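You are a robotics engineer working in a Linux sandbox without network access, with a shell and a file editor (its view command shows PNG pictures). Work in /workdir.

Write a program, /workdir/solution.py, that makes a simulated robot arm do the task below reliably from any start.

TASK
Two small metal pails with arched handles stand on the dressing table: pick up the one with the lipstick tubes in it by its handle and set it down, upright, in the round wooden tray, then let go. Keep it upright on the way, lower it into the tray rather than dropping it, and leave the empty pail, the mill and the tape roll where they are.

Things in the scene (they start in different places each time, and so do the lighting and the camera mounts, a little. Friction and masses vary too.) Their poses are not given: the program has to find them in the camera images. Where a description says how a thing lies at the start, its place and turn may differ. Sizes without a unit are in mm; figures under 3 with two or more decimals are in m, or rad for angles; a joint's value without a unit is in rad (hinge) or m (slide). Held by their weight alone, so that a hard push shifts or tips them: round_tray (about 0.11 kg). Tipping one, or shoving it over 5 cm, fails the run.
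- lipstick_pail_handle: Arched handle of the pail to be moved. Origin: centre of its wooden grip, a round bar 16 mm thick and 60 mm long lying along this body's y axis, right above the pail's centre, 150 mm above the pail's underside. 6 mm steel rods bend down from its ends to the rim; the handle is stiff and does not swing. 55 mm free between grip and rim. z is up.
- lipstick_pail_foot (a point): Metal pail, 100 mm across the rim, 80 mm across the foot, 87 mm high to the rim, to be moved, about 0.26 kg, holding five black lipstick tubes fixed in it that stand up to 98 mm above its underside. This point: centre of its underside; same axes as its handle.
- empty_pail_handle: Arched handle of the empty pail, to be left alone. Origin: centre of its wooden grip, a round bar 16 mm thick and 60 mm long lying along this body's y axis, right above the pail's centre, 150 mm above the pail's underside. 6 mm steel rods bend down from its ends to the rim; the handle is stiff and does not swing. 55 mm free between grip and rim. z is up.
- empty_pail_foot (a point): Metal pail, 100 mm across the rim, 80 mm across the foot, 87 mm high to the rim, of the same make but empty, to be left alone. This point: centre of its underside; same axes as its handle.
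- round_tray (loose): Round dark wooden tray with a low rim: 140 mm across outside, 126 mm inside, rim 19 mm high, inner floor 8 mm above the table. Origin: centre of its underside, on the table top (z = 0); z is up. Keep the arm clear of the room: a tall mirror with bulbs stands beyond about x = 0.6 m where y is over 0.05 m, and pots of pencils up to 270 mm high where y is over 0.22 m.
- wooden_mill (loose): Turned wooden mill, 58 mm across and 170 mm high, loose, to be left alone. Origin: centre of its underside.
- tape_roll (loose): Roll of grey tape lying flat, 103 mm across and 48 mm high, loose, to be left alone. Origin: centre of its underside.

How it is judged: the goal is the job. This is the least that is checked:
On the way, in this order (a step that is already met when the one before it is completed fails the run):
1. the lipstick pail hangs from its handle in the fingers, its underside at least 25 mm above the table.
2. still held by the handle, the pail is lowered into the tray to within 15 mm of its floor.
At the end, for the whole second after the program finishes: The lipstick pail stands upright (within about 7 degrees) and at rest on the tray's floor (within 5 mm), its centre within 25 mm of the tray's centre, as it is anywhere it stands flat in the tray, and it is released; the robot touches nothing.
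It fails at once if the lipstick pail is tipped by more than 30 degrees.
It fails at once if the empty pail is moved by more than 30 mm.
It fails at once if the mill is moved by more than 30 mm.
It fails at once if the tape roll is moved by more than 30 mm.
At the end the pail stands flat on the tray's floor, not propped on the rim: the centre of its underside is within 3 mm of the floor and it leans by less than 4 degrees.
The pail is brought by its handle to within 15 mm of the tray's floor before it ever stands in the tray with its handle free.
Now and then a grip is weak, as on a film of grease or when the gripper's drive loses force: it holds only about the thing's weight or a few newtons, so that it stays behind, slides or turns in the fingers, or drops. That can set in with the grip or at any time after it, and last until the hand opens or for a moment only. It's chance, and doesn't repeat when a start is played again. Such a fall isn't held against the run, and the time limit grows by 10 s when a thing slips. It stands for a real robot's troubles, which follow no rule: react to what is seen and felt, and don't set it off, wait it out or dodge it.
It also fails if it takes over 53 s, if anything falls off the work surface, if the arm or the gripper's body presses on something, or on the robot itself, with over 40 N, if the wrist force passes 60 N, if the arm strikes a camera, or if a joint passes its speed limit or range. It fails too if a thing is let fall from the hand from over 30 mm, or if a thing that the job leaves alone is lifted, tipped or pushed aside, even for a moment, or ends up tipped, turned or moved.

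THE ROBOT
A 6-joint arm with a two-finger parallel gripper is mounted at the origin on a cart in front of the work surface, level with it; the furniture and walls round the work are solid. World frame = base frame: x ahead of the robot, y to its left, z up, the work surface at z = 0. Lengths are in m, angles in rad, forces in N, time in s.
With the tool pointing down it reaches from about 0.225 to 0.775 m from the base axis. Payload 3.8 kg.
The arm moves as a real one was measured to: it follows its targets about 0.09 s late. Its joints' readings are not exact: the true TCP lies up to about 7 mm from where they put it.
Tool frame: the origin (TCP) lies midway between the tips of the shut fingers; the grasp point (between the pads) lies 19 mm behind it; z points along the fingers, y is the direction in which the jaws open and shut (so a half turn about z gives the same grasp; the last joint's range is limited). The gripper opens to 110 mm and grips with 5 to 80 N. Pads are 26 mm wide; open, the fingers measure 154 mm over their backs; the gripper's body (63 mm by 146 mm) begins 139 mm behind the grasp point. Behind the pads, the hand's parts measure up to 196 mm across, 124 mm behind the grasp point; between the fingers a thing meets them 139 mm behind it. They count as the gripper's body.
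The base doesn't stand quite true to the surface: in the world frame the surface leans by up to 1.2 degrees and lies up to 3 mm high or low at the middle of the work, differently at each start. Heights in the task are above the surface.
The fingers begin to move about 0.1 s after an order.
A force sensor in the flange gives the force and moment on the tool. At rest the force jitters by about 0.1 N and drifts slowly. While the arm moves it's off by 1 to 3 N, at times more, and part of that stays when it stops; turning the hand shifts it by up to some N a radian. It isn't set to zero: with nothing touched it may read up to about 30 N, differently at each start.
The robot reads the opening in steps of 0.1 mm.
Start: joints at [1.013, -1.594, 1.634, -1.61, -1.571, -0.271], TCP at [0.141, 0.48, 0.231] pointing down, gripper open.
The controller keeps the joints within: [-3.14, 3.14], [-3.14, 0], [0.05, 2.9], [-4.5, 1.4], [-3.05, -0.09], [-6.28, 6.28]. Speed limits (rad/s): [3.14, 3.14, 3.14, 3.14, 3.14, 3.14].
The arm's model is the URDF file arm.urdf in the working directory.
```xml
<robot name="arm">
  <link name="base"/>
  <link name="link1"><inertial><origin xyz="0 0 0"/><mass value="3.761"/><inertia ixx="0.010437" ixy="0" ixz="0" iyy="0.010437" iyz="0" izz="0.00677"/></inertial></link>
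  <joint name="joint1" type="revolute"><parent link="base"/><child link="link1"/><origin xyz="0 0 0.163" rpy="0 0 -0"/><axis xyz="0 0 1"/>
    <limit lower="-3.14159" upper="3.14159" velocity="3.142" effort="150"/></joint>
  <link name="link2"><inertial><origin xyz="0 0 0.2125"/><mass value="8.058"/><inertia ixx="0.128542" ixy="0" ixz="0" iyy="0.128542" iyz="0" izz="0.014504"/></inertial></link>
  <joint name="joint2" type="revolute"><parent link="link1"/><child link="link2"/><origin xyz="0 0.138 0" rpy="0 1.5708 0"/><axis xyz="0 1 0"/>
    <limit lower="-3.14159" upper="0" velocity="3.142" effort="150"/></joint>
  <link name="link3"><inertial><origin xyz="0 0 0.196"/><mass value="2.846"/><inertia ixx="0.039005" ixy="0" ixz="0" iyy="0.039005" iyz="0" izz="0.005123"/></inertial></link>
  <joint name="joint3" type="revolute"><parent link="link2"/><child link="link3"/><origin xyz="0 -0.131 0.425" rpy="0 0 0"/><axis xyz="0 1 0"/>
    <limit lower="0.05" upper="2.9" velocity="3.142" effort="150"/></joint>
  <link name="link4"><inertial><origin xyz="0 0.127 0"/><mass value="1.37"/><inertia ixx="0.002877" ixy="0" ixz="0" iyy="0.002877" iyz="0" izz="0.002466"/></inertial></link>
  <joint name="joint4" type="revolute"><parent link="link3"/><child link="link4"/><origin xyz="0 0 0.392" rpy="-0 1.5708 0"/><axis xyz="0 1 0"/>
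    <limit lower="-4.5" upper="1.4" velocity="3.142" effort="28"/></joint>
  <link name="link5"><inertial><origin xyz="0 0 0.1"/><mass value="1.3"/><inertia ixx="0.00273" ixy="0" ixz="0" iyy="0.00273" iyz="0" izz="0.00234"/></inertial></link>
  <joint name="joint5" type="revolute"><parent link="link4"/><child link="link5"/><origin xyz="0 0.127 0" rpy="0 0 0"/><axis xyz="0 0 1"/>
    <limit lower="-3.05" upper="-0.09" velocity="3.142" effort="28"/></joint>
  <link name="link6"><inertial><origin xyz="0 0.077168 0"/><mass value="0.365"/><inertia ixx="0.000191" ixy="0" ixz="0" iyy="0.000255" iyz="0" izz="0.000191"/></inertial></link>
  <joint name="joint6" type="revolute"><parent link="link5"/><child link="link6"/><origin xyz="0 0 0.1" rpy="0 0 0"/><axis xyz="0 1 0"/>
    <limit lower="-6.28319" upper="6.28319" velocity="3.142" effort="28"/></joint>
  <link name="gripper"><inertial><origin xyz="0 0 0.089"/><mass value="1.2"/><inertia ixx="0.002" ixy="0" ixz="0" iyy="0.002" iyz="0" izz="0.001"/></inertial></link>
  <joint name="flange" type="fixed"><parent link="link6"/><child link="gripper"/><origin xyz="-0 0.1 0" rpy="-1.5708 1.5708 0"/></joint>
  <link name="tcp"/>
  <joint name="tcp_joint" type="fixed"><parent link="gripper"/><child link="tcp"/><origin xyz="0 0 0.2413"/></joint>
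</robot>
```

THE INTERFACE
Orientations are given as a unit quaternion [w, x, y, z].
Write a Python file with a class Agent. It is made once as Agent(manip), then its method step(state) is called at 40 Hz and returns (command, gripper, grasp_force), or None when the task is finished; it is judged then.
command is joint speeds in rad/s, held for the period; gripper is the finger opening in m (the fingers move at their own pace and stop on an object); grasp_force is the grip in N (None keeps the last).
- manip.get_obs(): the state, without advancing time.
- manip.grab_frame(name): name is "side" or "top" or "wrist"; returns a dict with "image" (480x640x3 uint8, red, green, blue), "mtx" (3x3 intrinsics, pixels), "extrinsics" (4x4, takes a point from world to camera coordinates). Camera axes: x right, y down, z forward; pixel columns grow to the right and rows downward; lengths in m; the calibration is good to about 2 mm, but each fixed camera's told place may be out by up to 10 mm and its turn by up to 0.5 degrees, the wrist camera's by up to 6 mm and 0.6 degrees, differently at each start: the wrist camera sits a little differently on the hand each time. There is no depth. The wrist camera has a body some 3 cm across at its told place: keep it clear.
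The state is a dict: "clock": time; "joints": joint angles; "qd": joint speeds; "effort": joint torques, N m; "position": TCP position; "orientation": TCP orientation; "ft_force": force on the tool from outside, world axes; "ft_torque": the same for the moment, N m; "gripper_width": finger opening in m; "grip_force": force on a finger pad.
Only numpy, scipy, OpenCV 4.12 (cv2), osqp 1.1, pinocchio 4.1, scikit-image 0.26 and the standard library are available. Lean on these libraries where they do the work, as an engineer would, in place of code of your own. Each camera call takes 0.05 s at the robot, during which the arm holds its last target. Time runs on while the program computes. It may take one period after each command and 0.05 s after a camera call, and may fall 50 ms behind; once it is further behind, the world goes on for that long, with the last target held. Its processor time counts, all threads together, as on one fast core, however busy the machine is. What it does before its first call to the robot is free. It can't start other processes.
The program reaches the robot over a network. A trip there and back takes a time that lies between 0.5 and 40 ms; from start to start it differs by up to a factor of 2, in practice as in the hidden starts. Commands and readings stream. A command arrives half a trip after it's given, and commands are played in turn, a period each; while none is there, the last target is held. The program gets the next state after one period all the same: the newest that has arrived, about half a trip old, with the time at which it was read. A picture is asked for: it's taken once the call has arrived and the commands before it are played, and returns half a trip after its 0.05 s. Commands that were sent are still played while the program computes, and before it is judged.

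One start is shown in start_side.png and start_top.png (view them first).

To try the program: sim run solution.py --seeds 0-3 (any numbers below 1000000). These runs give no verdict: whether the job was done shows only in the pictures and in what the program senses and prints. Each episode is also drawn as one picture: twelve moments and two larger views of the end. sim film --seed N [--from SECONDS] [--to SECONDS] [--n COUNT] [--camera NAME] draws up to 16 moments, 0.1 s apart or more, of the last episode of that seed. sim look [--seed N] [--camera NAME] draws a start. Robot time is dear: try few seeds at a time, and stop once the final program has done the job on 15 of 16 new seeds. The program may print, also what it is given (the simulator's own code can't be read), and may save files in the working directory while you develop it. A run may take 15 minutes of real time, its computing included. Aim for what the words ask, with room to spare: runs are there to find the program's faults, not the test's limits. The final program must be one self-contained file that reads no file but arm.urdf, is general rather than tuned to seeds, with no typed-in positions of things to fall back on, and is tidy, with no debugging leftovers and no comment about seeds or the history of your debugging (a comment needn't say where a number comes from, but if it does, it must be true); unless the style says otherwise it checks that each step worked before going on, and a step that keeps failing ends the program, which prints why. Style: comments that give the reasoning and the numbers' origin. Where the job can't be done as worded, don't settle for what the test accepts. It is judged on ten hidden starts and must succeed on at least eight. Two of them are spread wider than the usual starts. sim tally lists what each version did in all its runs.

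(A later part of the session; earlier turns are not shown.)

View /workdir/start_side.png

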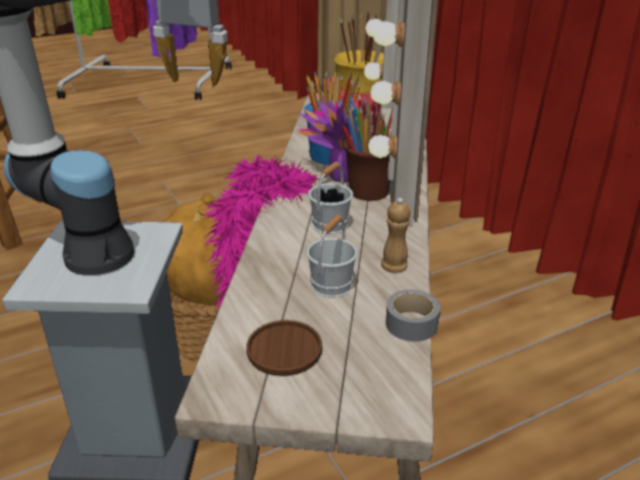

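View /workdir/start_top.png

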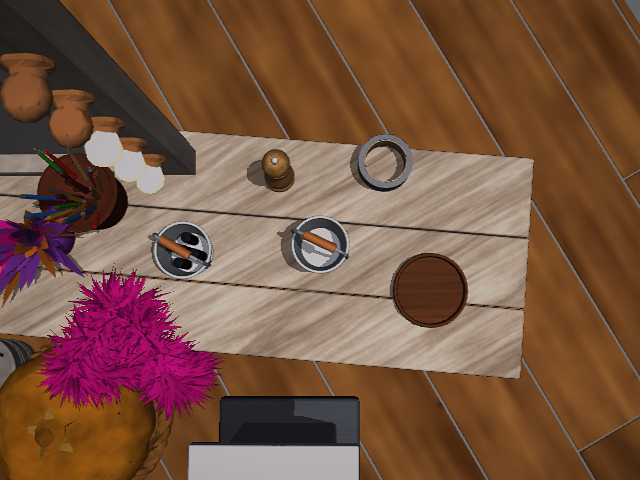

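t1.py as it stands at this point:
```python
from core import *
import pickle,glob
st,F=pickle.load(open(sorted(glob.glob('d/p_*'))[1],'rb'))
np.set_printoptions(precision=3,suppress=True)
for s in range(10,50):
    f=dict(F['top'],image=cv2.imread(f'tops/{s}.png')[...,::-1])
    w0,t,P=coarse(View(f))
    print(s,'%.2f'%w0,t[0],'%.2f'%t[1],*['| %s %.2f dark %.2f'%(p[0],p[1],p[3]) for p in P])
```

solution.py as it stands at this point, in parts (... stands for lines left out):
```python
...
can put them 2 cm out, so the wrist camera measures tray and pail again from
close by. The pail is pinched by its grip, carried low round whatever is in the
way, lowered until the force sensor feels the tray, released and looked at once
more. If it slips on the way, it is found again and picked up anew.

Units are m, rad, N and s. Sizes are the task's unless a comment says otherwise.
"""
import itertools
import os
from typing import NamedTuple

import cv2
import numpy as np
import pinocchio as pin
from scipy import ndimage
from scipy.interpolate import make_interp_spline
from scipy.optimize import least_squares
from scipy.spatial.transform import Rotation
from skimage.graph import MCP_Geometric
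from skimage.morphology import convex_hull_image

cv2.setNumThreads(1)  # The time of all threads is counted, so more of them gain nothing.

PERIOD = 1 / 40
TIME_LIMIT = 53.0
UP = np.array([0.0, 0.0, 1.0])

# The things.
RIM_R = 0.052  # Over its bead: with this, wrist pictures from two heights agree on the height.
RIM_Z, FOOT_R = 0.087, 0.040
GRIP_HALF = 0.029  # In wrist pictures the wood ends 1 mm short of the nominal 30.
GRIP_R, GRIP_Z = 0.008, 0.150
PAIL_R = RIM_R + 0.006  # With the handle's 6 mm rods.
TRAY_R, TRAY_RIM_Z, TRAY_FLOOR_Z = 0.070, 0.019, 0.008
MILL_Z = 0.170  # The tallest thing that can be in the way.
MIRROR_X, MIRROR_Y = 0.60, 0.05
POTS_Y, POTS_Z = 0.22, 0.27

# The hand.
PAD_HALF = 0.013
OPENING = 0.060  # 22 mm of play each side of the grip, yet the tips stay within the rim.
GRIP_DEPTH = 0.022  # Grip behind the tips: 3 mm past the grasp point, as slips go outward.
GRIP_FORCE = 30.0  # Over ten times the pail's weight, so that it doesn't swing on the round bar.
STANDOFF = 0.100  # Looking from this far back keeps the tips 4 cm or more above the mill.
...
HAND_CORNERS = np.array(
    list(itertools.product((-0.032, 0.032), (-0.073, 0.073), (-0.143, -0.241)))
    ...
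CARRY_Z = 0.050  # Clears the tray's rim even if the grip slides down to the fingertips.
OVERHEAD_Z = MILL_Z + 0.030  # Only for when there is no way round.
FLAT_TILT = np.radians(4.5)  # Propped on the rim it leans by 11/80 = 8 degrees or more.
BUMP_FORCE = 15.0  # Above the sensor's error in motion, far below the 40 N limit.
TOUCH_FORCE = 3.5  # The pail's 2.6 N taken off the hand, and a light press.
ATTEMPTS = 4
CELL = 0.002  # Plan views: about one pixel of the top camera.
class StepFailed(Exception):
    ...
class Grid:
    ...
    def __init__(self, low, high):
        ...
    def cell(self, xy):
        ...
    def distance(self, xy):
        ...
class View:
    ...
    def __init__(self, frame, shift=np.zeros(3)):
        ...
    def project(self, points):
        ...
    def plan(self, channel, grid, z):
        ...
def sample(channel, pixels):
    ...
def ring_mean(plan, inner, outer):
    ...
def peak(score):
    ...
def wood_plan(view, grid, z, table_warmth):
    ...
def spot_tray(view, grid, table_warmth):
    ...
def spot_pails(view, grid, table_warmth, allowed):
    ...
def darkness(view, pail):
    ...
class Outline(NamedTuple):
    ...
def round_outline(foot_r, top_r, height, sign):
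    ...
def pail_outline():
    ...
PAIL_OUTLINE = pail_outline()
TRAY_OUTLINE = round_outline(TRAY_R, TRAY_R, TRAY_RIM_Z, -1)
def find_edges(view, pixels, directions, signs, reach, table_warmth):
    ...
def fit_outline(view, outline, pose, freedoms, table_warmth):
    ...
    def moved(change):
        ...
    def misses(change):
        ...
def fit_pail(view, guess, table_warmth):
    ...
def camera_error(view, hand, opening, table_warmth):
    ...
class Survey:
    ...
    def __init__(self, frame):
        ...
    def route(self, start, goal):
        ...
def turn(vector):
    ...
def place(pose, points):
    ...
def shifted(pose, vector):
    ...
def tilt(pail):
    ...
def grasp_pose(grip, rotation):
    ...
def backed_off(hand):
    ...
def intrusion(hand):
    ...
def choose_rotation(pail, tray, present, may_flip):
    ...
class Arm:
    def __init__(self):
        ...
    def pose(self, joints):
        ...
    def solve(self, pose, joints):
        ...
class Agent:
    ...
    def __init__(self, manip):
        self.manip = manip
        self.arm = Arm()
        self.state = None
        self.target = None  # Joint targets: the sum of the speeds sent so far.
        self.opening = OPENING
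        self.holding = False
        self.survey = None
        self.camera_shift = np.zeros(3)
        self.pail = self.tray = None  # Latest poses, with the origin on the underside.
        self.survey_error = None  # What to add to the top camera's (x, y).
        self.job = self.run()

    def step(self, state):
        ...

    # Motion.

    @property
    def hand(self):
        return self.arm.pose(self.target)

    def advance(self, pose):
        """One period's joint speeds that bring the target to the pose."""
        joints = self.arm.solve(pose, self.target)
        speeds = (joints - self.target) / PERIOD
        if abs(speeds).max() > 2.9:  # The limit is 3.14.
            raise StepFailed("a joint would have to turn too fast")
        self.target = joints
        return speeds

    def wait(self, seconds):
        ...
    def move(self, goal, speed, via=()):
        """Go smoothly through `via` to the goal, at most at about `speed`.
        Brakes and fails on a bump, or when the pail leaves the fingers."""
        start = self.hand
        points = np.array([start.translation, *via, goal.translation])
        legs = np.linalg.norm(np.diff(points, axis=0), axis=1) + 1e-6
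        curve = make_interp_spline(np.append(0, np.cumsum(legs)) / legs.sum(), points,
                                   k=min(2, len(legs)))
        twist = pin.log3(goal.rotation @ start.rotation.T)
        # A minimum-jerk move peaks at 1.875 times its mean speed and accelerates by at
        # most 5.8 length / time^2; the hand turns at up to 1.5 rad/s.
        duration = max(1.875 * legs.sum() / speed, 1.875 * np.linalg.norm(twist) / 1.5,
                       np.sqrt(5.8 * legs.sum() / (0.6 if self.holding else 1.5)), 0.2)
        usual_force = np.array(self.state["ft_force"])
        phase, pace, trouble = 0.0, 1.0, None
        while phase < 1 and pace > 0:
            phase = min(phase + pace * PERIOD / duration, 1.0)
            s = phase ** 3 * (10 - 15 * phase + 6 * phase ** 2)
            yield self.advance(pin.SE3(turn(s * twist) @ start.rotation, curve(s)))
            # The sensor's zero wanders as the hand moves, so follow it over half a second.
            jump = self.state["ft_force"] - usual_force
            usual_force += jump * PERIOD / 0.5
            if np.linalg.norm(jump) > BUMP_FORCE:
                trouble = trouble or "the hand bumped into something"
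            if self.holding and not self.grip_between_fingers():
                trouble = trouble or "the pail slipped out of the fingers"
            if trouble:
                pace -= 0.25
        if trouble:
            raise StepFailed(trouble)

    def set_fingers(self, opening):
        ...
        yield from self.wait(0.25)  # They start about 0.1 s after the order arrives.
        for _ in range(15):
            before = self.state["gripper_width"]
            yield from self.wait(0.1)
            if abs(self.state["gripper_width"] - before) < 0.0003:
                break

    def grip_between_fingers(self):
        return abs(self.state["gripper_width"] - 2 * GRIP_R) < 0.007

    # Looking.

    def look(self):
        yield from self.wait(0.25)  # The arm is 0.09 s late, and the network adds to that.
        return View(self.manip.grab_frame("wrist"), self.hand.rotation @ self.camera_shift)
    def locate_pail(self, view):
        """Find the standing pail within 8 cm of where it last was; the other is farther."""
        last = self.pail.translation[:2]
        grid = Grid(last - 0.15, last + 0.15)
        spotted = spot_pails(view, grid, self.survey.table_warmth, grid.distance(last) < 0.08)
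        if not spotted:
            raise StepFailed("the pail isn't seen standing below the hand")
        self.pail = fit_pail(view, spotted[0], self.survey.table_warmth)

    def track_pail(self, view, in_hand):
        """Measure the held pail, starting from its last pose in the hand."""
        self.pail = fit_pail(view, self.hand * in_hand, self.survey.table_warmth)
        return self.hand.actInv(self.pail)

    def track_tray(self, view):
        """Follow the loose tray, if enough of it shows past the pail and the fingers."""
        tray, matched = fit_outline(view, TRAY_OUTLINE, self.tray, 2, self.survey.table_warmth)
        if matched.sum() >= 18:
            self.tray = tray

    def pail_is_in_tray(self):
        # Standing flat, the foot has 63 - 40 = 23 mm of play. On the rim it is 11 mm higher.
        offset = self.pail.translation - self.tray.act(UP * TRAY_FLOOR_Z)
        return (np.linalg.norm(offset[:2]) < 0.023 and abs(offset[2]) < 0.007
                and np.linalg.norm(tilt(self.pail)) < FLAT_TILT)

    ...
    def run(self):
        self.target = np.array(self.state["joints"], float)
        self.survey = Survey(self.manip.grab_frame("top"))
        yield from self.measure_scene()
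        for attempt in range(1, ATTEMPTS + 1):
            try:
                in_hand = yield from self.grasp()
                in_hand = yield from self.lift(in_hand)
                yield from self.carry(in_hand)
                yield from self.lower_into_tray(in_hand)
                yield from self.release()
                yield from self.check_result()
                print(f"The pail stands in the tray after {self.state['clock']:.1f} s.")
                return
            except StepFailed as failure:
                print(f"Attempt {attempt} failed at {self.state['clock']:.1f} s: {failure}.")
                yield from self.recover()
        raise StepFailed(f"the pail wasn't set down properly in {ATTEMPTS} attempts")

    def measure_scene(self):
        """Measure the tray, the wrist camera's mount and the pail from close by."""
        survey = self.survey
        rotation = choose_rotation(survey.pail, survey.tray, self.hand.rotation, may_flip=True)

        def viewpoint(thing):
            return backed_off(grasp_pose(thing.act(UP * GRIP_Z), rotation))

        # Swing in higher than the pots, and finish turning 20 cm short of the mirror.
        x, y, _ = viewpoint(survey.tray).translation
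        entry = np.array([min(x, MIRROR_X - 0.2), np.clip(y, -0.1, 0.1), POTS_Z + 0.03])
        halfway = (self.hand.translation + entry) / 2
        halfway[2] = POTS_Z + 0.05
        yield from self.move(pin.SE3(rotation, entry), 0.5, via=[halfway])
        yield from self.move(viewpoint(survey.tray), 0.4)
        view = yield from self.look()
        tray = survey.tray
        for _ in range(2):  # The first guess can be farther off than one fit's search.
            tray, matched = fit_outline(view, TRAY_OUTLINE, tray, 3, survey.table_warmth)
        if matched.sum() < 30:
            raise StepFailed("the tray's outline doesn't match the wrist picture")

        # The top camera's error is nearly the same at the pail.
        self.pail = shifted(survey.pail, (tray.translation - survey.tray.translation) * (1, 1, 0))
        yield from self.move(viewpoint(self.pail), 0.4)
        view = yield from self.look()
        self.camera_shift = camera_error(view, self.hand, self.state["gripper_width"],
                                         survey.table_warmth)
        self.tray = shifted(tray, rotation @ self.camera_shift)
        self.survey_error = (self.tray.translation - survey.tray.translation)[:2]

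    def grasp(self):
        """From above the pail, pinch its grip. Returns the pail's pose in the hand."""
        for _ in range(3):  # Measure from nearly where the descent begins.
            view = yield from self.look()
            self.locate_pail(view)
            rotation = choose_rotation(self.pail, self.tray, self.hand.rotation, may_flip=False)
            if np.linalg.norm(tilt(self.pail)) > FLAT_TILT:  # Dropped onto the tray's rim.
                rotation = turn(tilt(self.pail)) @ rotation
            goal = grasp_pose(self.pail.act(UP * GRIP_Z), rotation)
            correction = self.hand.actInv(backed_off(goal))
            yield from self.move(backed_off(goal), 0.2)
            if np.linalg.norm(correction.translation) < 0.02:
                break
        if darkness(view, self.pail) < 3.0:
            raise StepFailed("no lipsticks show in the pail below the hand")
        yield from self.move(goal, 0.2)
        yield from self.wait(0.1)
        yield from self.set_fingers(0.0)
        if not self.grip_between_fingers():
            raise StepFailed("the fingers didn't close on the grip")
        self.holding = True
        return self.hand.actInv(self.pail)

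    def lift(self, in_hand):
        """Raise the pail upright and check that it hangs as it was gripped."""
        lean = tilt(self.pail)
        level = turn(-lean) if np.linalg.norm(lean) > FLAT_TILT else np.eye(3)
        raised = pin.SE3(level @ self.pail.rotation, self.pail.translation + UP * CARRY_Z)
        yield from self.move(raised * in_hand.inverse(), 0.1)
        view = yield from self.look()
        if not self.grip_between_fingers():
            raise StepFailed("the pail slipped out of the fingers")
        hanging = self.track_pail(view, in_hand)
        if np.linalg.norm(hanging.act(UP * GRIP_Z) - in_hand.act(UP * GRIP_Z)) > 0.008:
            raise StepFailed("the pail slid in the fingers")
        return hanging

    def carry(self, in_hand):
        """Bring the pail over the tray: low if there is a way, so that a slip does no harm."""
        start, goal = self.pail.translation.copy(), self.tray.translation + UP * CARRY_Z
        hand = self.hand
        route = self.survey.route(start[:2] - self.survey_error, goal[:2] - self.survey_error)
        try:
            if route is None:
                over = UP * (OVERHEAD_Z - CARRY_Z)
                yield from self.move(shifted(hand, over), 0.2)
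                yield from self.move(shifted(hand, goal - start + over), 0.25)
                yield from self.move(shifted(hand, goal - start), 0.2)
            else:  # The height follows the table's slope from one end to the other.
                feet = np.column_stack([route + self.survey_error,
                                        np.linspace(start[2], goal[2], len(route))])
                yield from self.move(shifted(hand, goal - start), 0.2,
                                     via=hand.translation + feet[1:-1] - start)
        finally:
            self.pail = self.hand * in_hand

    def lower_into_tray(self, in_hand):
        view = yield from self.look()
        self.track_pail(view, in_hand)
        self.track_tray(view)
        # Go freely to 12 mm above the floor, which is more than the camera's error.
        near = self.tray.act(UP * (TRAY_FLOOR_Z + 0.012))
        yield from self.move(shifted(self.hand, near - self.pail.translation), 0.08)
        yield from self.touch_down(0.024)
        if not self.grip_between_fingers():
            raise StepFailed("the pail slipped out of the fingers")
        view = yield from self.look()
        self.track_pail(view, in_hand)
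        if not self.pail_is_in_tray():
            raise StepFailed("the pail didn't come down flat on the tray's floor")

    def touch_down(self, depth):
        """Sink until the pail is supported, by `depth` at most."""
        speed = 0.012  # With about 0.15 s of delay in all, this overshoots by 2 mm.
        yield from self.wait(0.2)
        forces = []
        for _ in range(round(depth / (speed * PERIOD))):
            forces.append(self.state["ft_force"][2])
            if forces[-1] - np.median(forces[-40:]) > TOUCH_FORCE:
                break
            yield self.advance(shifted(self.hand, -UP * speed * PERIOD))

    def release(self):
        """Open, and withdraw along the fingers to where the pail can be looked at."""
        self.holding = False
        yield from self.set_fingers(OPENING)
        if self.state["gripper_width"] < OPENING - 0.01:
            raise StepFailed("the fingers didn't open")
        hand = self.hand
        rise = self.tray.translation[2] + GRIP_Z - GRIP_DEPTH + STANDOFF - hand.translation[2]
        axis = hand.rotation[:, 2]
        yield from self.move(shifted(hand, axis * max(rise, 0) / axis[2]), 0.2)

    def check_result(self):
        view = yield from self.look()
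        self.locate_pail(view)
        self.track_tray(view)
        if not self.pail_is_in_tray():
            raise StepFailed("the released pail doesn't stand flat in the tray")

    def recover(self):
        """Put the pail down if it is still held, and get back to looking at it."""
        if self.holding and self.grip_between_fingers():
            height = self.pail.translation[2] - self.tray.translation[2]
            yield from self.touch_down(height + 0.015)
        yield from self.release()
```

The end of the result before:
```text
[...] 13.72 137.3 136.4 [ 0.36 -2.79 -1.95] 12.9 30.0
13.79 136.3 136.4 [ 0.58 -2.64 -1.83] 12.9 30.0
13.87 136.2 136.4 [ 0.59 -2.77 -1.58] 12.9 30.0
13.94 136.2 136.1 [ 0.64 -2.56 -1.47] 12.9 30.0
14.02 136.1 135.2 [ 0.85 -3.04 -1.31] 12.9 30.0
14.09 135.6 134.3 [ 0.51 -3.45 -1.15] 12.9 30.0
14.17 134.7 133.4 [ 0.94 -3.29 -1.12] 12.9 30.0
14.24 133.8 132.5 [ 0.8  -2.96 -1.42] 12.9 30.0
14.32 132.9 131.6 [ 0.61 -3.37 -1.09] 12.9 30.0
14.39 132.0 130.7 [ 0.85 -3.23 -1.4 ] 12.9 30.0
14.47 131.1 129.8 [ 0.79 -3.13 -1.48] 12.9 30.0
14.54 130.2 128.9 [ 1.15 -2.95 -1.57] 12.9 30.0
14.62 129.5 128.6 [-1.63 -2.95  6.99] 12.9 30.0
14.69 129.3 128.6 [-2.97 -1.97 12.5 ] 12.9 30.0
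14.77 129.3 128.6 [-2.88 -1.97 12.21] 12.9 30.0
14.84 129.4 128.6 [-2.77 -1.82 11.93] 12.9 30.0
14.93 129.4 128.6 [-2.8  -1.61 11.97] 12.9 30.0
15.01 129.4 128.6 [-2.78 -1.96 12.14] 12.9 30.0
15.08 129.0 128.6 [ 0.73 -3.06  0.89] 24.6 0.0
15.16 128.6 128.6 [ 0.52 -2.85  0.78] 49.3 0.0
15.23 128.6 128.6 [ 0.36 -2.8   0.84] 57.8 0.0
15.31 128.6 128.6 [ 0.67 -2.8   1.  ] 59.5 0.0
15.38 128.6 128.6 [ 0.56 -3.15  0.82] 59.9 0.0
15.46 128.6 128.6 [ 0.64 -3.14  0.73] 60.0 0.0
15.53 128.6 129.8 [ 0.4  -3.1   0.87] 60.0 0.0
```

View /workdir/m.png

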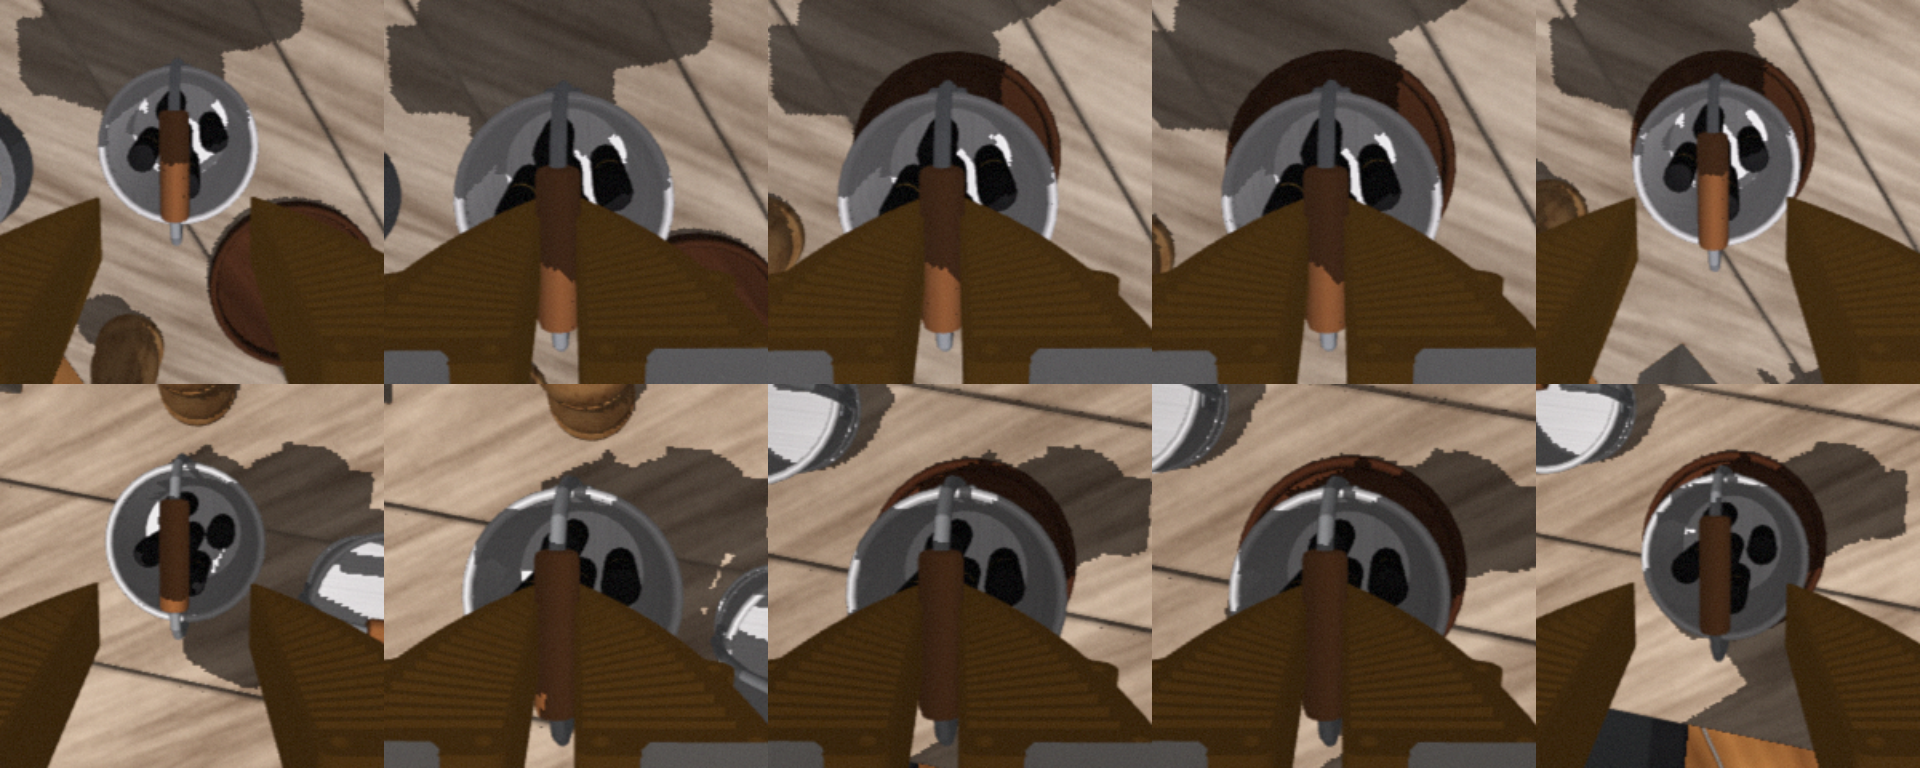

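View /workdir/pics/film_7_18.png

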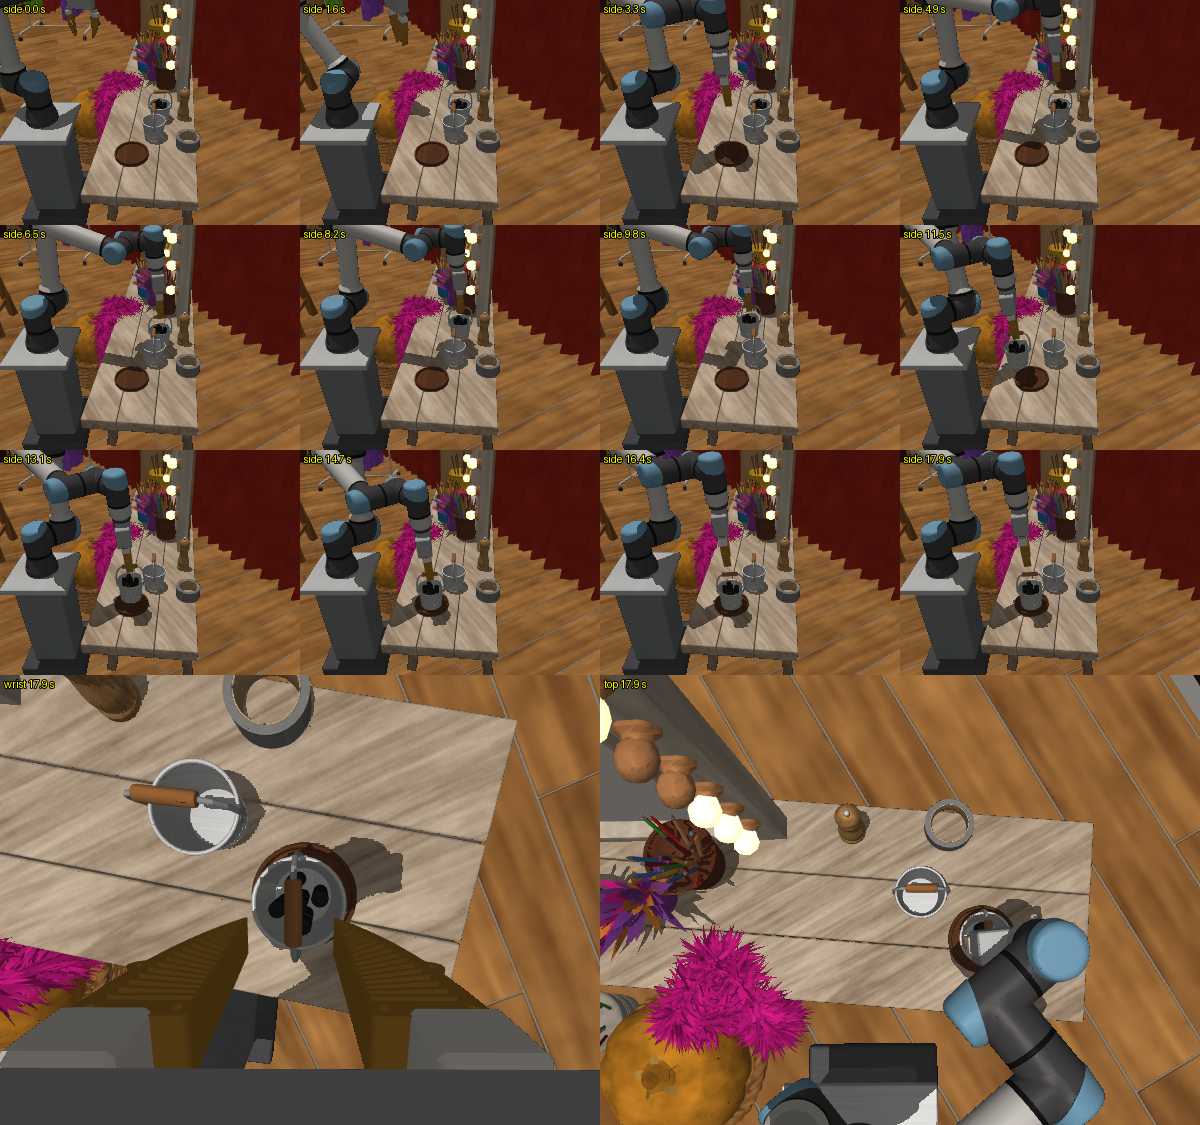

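```bash
cd /workdir; cat > ed2.py <<'E'
s=open('solution.py').read()
def rep(a,b):
    global s
    assert s.count(a)==1,a
    s=s.replace(a,b)
rep("TIME_LIMIT = 53.0\n","")
rep("TRAY_R, TRAY_RIM_Z, TRAY_FLOOR_Z = 0.070, 0.019, 0.008\n",
"TRAY_R = 0.069  # As it shows in wrist pictures: with 70 mm its floor is felt 6 mm too soon.\nTRAY_RIM_Z, TRAY_FLOOR_Z = 0.019, 0.008\n")
rep('''        # A minimum-jerk move peaks at 1.875 times its mean speed and accelerates by at
        # most 5.8 length / time^2; the hand turns at up to 1.5 rad/s.
        duration = max(1.875 * legs.sum() / speed, 1.875 * np.linalg.norm(twist) / 1.5,
                       np.sqrt(5.8 * legs.sum() / (0.6 if self.holding else 1.5)), 0.2)
''','''
        def pose_at(phase):
            s = phase ** 3 * (10 - 15 * phase + 6 * phase ** 2)
            return pin.SE3(turn(s * twist) @ start.rotation, curve(s))

        # This minimum-jerk law peaks at 1.875 times its mean speed and accelerates by at
        # most 5.8 length / time^2. A dry run keeps the joints under 2 rad/s as well.
        joints = [self.target]
        for phase in np.linspace(0, 1, 21)[1:]:
            joints.append(self.arm.solve(pose_at(phase), joints[-1]))
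        duration = max(1.875 * legs.sum() / speed, 20 * abs(np.diff(joints, axis=0)).max() / 2.0,
                       np.sqrt(5.8 * legs.sum() / (0.6 if self.holding else 1.5)), 0.2)
''')
rep('''            s = phase ** 3 * (10 - 15 * phase + 6 * phase ** 2)
            yield self.advance(pin.SE3(turn(s * twist) @ start.rotation, curve(s)))
''','''            yield self.advance(pose_at(phase))
''')
rep('''    def grip_between_fingers(self):
''','''    def grip_between_fingers(self):
        # The pads give, so that the 16 mm grip reads 13 mm at full force.
''')
rep('''        """Find the standing pail within 8 cm of where it last was; the other is farther."""
        last = self.pail.translation[:2]
        grid = Grid(last - 0.15, last + 0.15)
        spotted = spot_pails(view, grid, self.survey.table_warmth, grid.distance(last) < 0.08)
        if not spotted:
            raise StepFailed("the pail isn't seen standing below the hand")
        self.pail = fit_pail(view, spotted[0], self.survey.table_warmth)
''','''        """Find the standing pail near where it last was, which a fall may have changed."""
        last = self.pail.translation[:2]
        grid = Grid(last - 0.19, last + 0.19)
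        spotted = spot_pails(view, grid, self.survey.table_warmth, grid.distance(last) < 0.12)
        if not spotted:
            raise StepFailed("no pail is seen standing below the hand")
        pail = max(spotted, key=lambda pail: darkness(view, pail))
        pail = fit_pail(view, pail, self.survey.table_warmth)
        if darkness(view, pail) < 3.5:
            raise StepFailed("no lipsticks show in the pail below the hand")
        self.pail = pail
''')
rep('''        if darkness(view, self.pail) < 3.0:
            raise StepFailed("no lipsticks show in the pail below the hand")
''','')
a=s.index("    def pail_is_in_tray");b=s.index("    # Steps.")
s=s[:a]+'''    def pail_is_on_tray_floor(self):
        # On the floor the foot has 63 - 40 = 23 mm of play. On the rim it is 11 mm higher.
        offset = self.pail.translation - self.tray.act(UP * TRAY_FLOOR_Z)
        return np.linalg.norm(offset[:2]) < 0.023 and abs(offset[2]) < 0.007

'''+s[b:]
rep('''        if not self.pail_is_in_tray():
            raise StepFailed("the pail didn't come down flat on the tray's floor")''','''        if not self.pail_is_on_tray_floor():
            raise StepFailed("the pail didn't come down on the tray's floor")''')
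rep('''        if not self.pail_is_in_tray():
''','''        if not self.pail_is_on_tray_floor() or np.linalg.norm(tilt(self.pail)) > FLAT_TILT:
''')
rep('''        hand = self.hand
        route = self.survey.route(start[:2] - self.survey_error, goal[:2] - self.survey_error)
        try:
            if route is None:
                over = UP * (OVERHEAD_Z - CARRY_Z)
                yield from self.move(shifted(hand, over), 0.2)
                yield from self.move(shifted(hand, goal - start + over), 0.25)
                yield from self.move(shifted(hand, goal - start), 0.2)
            else:  # The height follows the table's slope from one end to the other.
                feet = np.column_stack([route + self.survey_error,
                                        np.linspace(start[2], goal[2], len(route))])
                yield from self.move(shifted(hand, goal - start), 0.2,
                                     via=hand.translation + feet[1:-1] - start)
        finally:
            self.pail = self.hand * in_hand
''','''        hand = self.hand
        route = self.survey.route(start[:2] - self.survey_error, goal[:2] - self.survey_error)
        if route is None:
            over = UP * (OVERHEAD_Z - CARRY_Z)
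            yield from self.move(shifted(hand, over), 0.2)
            yield from self.move(shifted(hand, goal - start + over), 0.25)
            yield from self.move(shifted(hand, goal - start), 0.2)
        else:  # The height follows the table's slope from one end to the other.
            feet = np.column_stack([route + self.survey_error,
                                    np.linspace(start[2], goal[2], len(route))])
            yield from self.move(shifted(hand, goal - start), 0.2,
                                 via=hand.translation + feet[1:-1] - start)
''')
# the in-hand pose lives in the agent, and the pail follows the hand while it is held
rep("        self.holding = False\n        self.survey = None","        self.in_hand = None  # The pail's pose in the tool frame, while it is held.\n        self.survey = None")
rep('''    def advance(self, pose):''','''    @property
    def holding(self):
        return self.in_hand is not None

    def advance(self, pose):''')
rep('''        self.target = joints
        return speeds''','''        self.target = joints
        if self.holding and self.grip_between_fingers():
            self.pail = pose * self.in_hand
        return speeds''')
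rep('''    def track_pail(self, view, in_hand):
        """Measure the held pail, starting from its last pose in the hand."""
        self.pail = fit_pail(view, self.hand * in_hand, self.survey.table_warmth)
        return self.hand.actInv(self.pail)
''','''    def track_pail(self, view):
        """Measure the held pail. Returns how far its grip has moved in the fingers."""
        if not self.grip_between_fingers():
            raise StepFailed("the pail slipped out of the fingers")
        expected = self.hand * self.in_hand
        self.pail = fit_pail(view, expected, self.survey.table_warmth)
        self.in_hand = self.hand.actInv(self.pail)
        return np.linalg.norm(self.pail.act(UP * GRIP_Z) - expected.act(UP * GRIP_Z))
''')
rep('''                in_hand = yield from self.grasp()
                in_hand = yield from self.lift(in_hand)
                yield from self.carry(in_hand)
                yield from self.lower_into_tray(in_hand)
''','''                yield from self.grasp()
                yield from self.lift()
                yield from self.carry()
                yield from self.lower_into_tray()
''')
rep(''' pinch its grip. Returns the pail's pose in the hand."""''',''' pinch its grip."""''')
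rep('''        self.holding = True
        return self.hand.actInv(self.pail)
''','''        self.in_hand = self.hand.actInv(self.pail)
''')
rep("def lift(self, in_hand)","def lift(self)")
rep("raised * in_hand","raised * self.in_hand")
rep('''        if not self.grip_between_fingers():
            raise StepFailed("the pail slipped out of the fingers")
        hanging = self.track_pail(view, in_hand)
        if np.linalg.norm(hanging.act(UP * GRIP_Z) - in_hand.act(UP * GRIP_Z)) > 0.008:
            raise StepFailed("the pail slid in the fingers")
        return hanging
''','''        if self.track_pail(view) > 0.008:  # A firm grip measures under 3 mm.
            raise StepFailed("the pail slid in the fingers")
''')
rep("def carry(self, in_hand)","def carry(self)")
rep('''    def lower_into_tray(self, in_hand):
        view = yield from self.look()
        self.track_pail(view, in_hand)
''','''    def lower_into_tray(self):
        """Aim with the pail as it hangs now, even if it has slid, and set it down."""
        view = yield from self.look()
        self.track_pail(view)
''')
rep('''        if not self.grip_between_fingers():
            raise StepFailed("the pail slipped out of the fingers")
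        view = yield from self.look()
        self.track_pail(view, in_hand)
''','''        view = yield from self.look()
        self.track_pail(view)
''')
rep("speed = 0.012  # With about 0.15 s of delay in all, this overshoots by 2 mm.","speed = 0.010  # The arm's delay lets the force grow to about 12 N at this speed.")
rep('''            if forces[-1] - np.median(forces[-40:]) > TOUCH_FORCE:
                break
''','''            if (forces[-1] - np.median(forces[-40:]) > TOUCH_FORCE
                    or not self.grip_between_fingers()):
                break
''')
rep("        self.holding = False\n        yield from self.set_fingers(OPENING)","        self.in_hand = None\n        yield from self.set_fingers(OPENING)")
a=s.index("    def recover")
s=s[:a]+'''    def recover(self):
        """Put the pail down if it is still held, and get back to looking at it.
        Opening the hand also ends a weak grip."""
        if self.holding and self.grip_between_fingers():
            offset = self.tray.translation - self.pail.translation
            if -offset[2] > 2 * CARRY_Z:  # Overhead, the tray is the place known to be free.
                yield from self.move(shifted(self.hand, offset * (1, 1, 0)), 0.1)
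            # It may hang lower than last seen by as much as the grip can slide.
            free = max(-offset[2] - GRIP_DEPTH - TRAY_FLOOR_Z, 0)
            with contextlib.suppress(StepFailed):  # Landed or dropped: either way, let go.
                yield from self.move(shifted(self.hand, -UP * free), 0.08)
                yield from self.touch_down(-offset[2] - free + 0.015)
        yield from self.release()
'''
rep("import itertools","import contextlib\nimport itertools")
open('solution.py','w').write(s)
E
python ed2.py; cat solution.py dbg_tail.py > dbg.py
for s in $(seq 50 149); do p=$(sim look --seed $s --camera top | awk '{print $2}'); mv $p tops/$s.png; done
cat > t5.py <<'E'
from solution import *
import pickle,glob
st,F=pickle.load(open(sorted(glob.glob('d/p_*'))[1],'rb'))
I=[];R=[]
for s in range(10,150):
    f=dict(F['top'],image=cv2.imread(f'tops/{s}.png')[...,::-1]);v=View(f)
    try:S=Survey(f)
    except StepFailed as e: print(s,e);continue
    ps=spot_pails(v,S.grid,S.table_warmth,S.grid.xy[...,1]<.22)
    r=S.route(S.pail.translation[:2],S.tray.translation[:2])
    d=np.sort([darkness(v,p) for p in ps]);R.append((round(d[1]/d[0],2),s,*d.round(1)))
    if r is None: print(s,'high')
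    im=v.plan(cv2.imread(f'tops/{s}.png'),S.grid,0)
    im[S.to_obstacle==0]=im[S.to_obstacle==0]//2+np.uint8([127,0,0])
    px=lambda p:tuple(int(a) for a in S.grid.cell(p)[::-1])
    if r is not None: cv2.polylines(im,[np.int32([px(p) for p in r])],False,(0,255,0),2)
    cv2.circle(im,px(S.pail.translation[:2]),29,(0,0,255),2)
    im=im[::-1,::-1][10:275,20:412].copy();cv2.putText(im,str(s),(5,20),0,.7,(255,255,255),2);I.append(cv2.resize(im,None,fx=.62,fy=.62,interpolation=cv2.INTER_AREA))
print(np.array(sorted(R)[:10]),max(r[2] for r in R))
I+=[I[0]*0]*(144-len(I))
for k in(0,1):cv2.imwrite(f'm{k}.png',np.vstack([np.hstack(I[i:i+8]) for i in range(72*k,72*k+72,8)]))
E
python t5.py
```

View /workdir/m0.png

View /workdir/m1.png

```text
24 high
27 high
35 high
67 high
97 high
108 high
127 high
140 high
[[  1.19000006  69.           2.4000001    2.9000001 ]
 [  1.23000002  54.           2.20000005   2.70000005]
 [  1.34000003 125.           2.79999995   3.79999995]
 [  1.38        71.           2.0999999    2.9000001 ]
 [  1.41999996  59.           2.9000001    4.0999999 ]
 [  1.42999995 122.           2.4000001    3.4000001 ]
 [  1.42999995 144.           2.29999995   3.29999995]
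 [  1.44000006  38.           2.70000005   3.79999995]
 [  1.44000006 146.           2.9000001    4.19999981]
 [  1.5         42.           2.29999995   3.5       ]] 3.6
```

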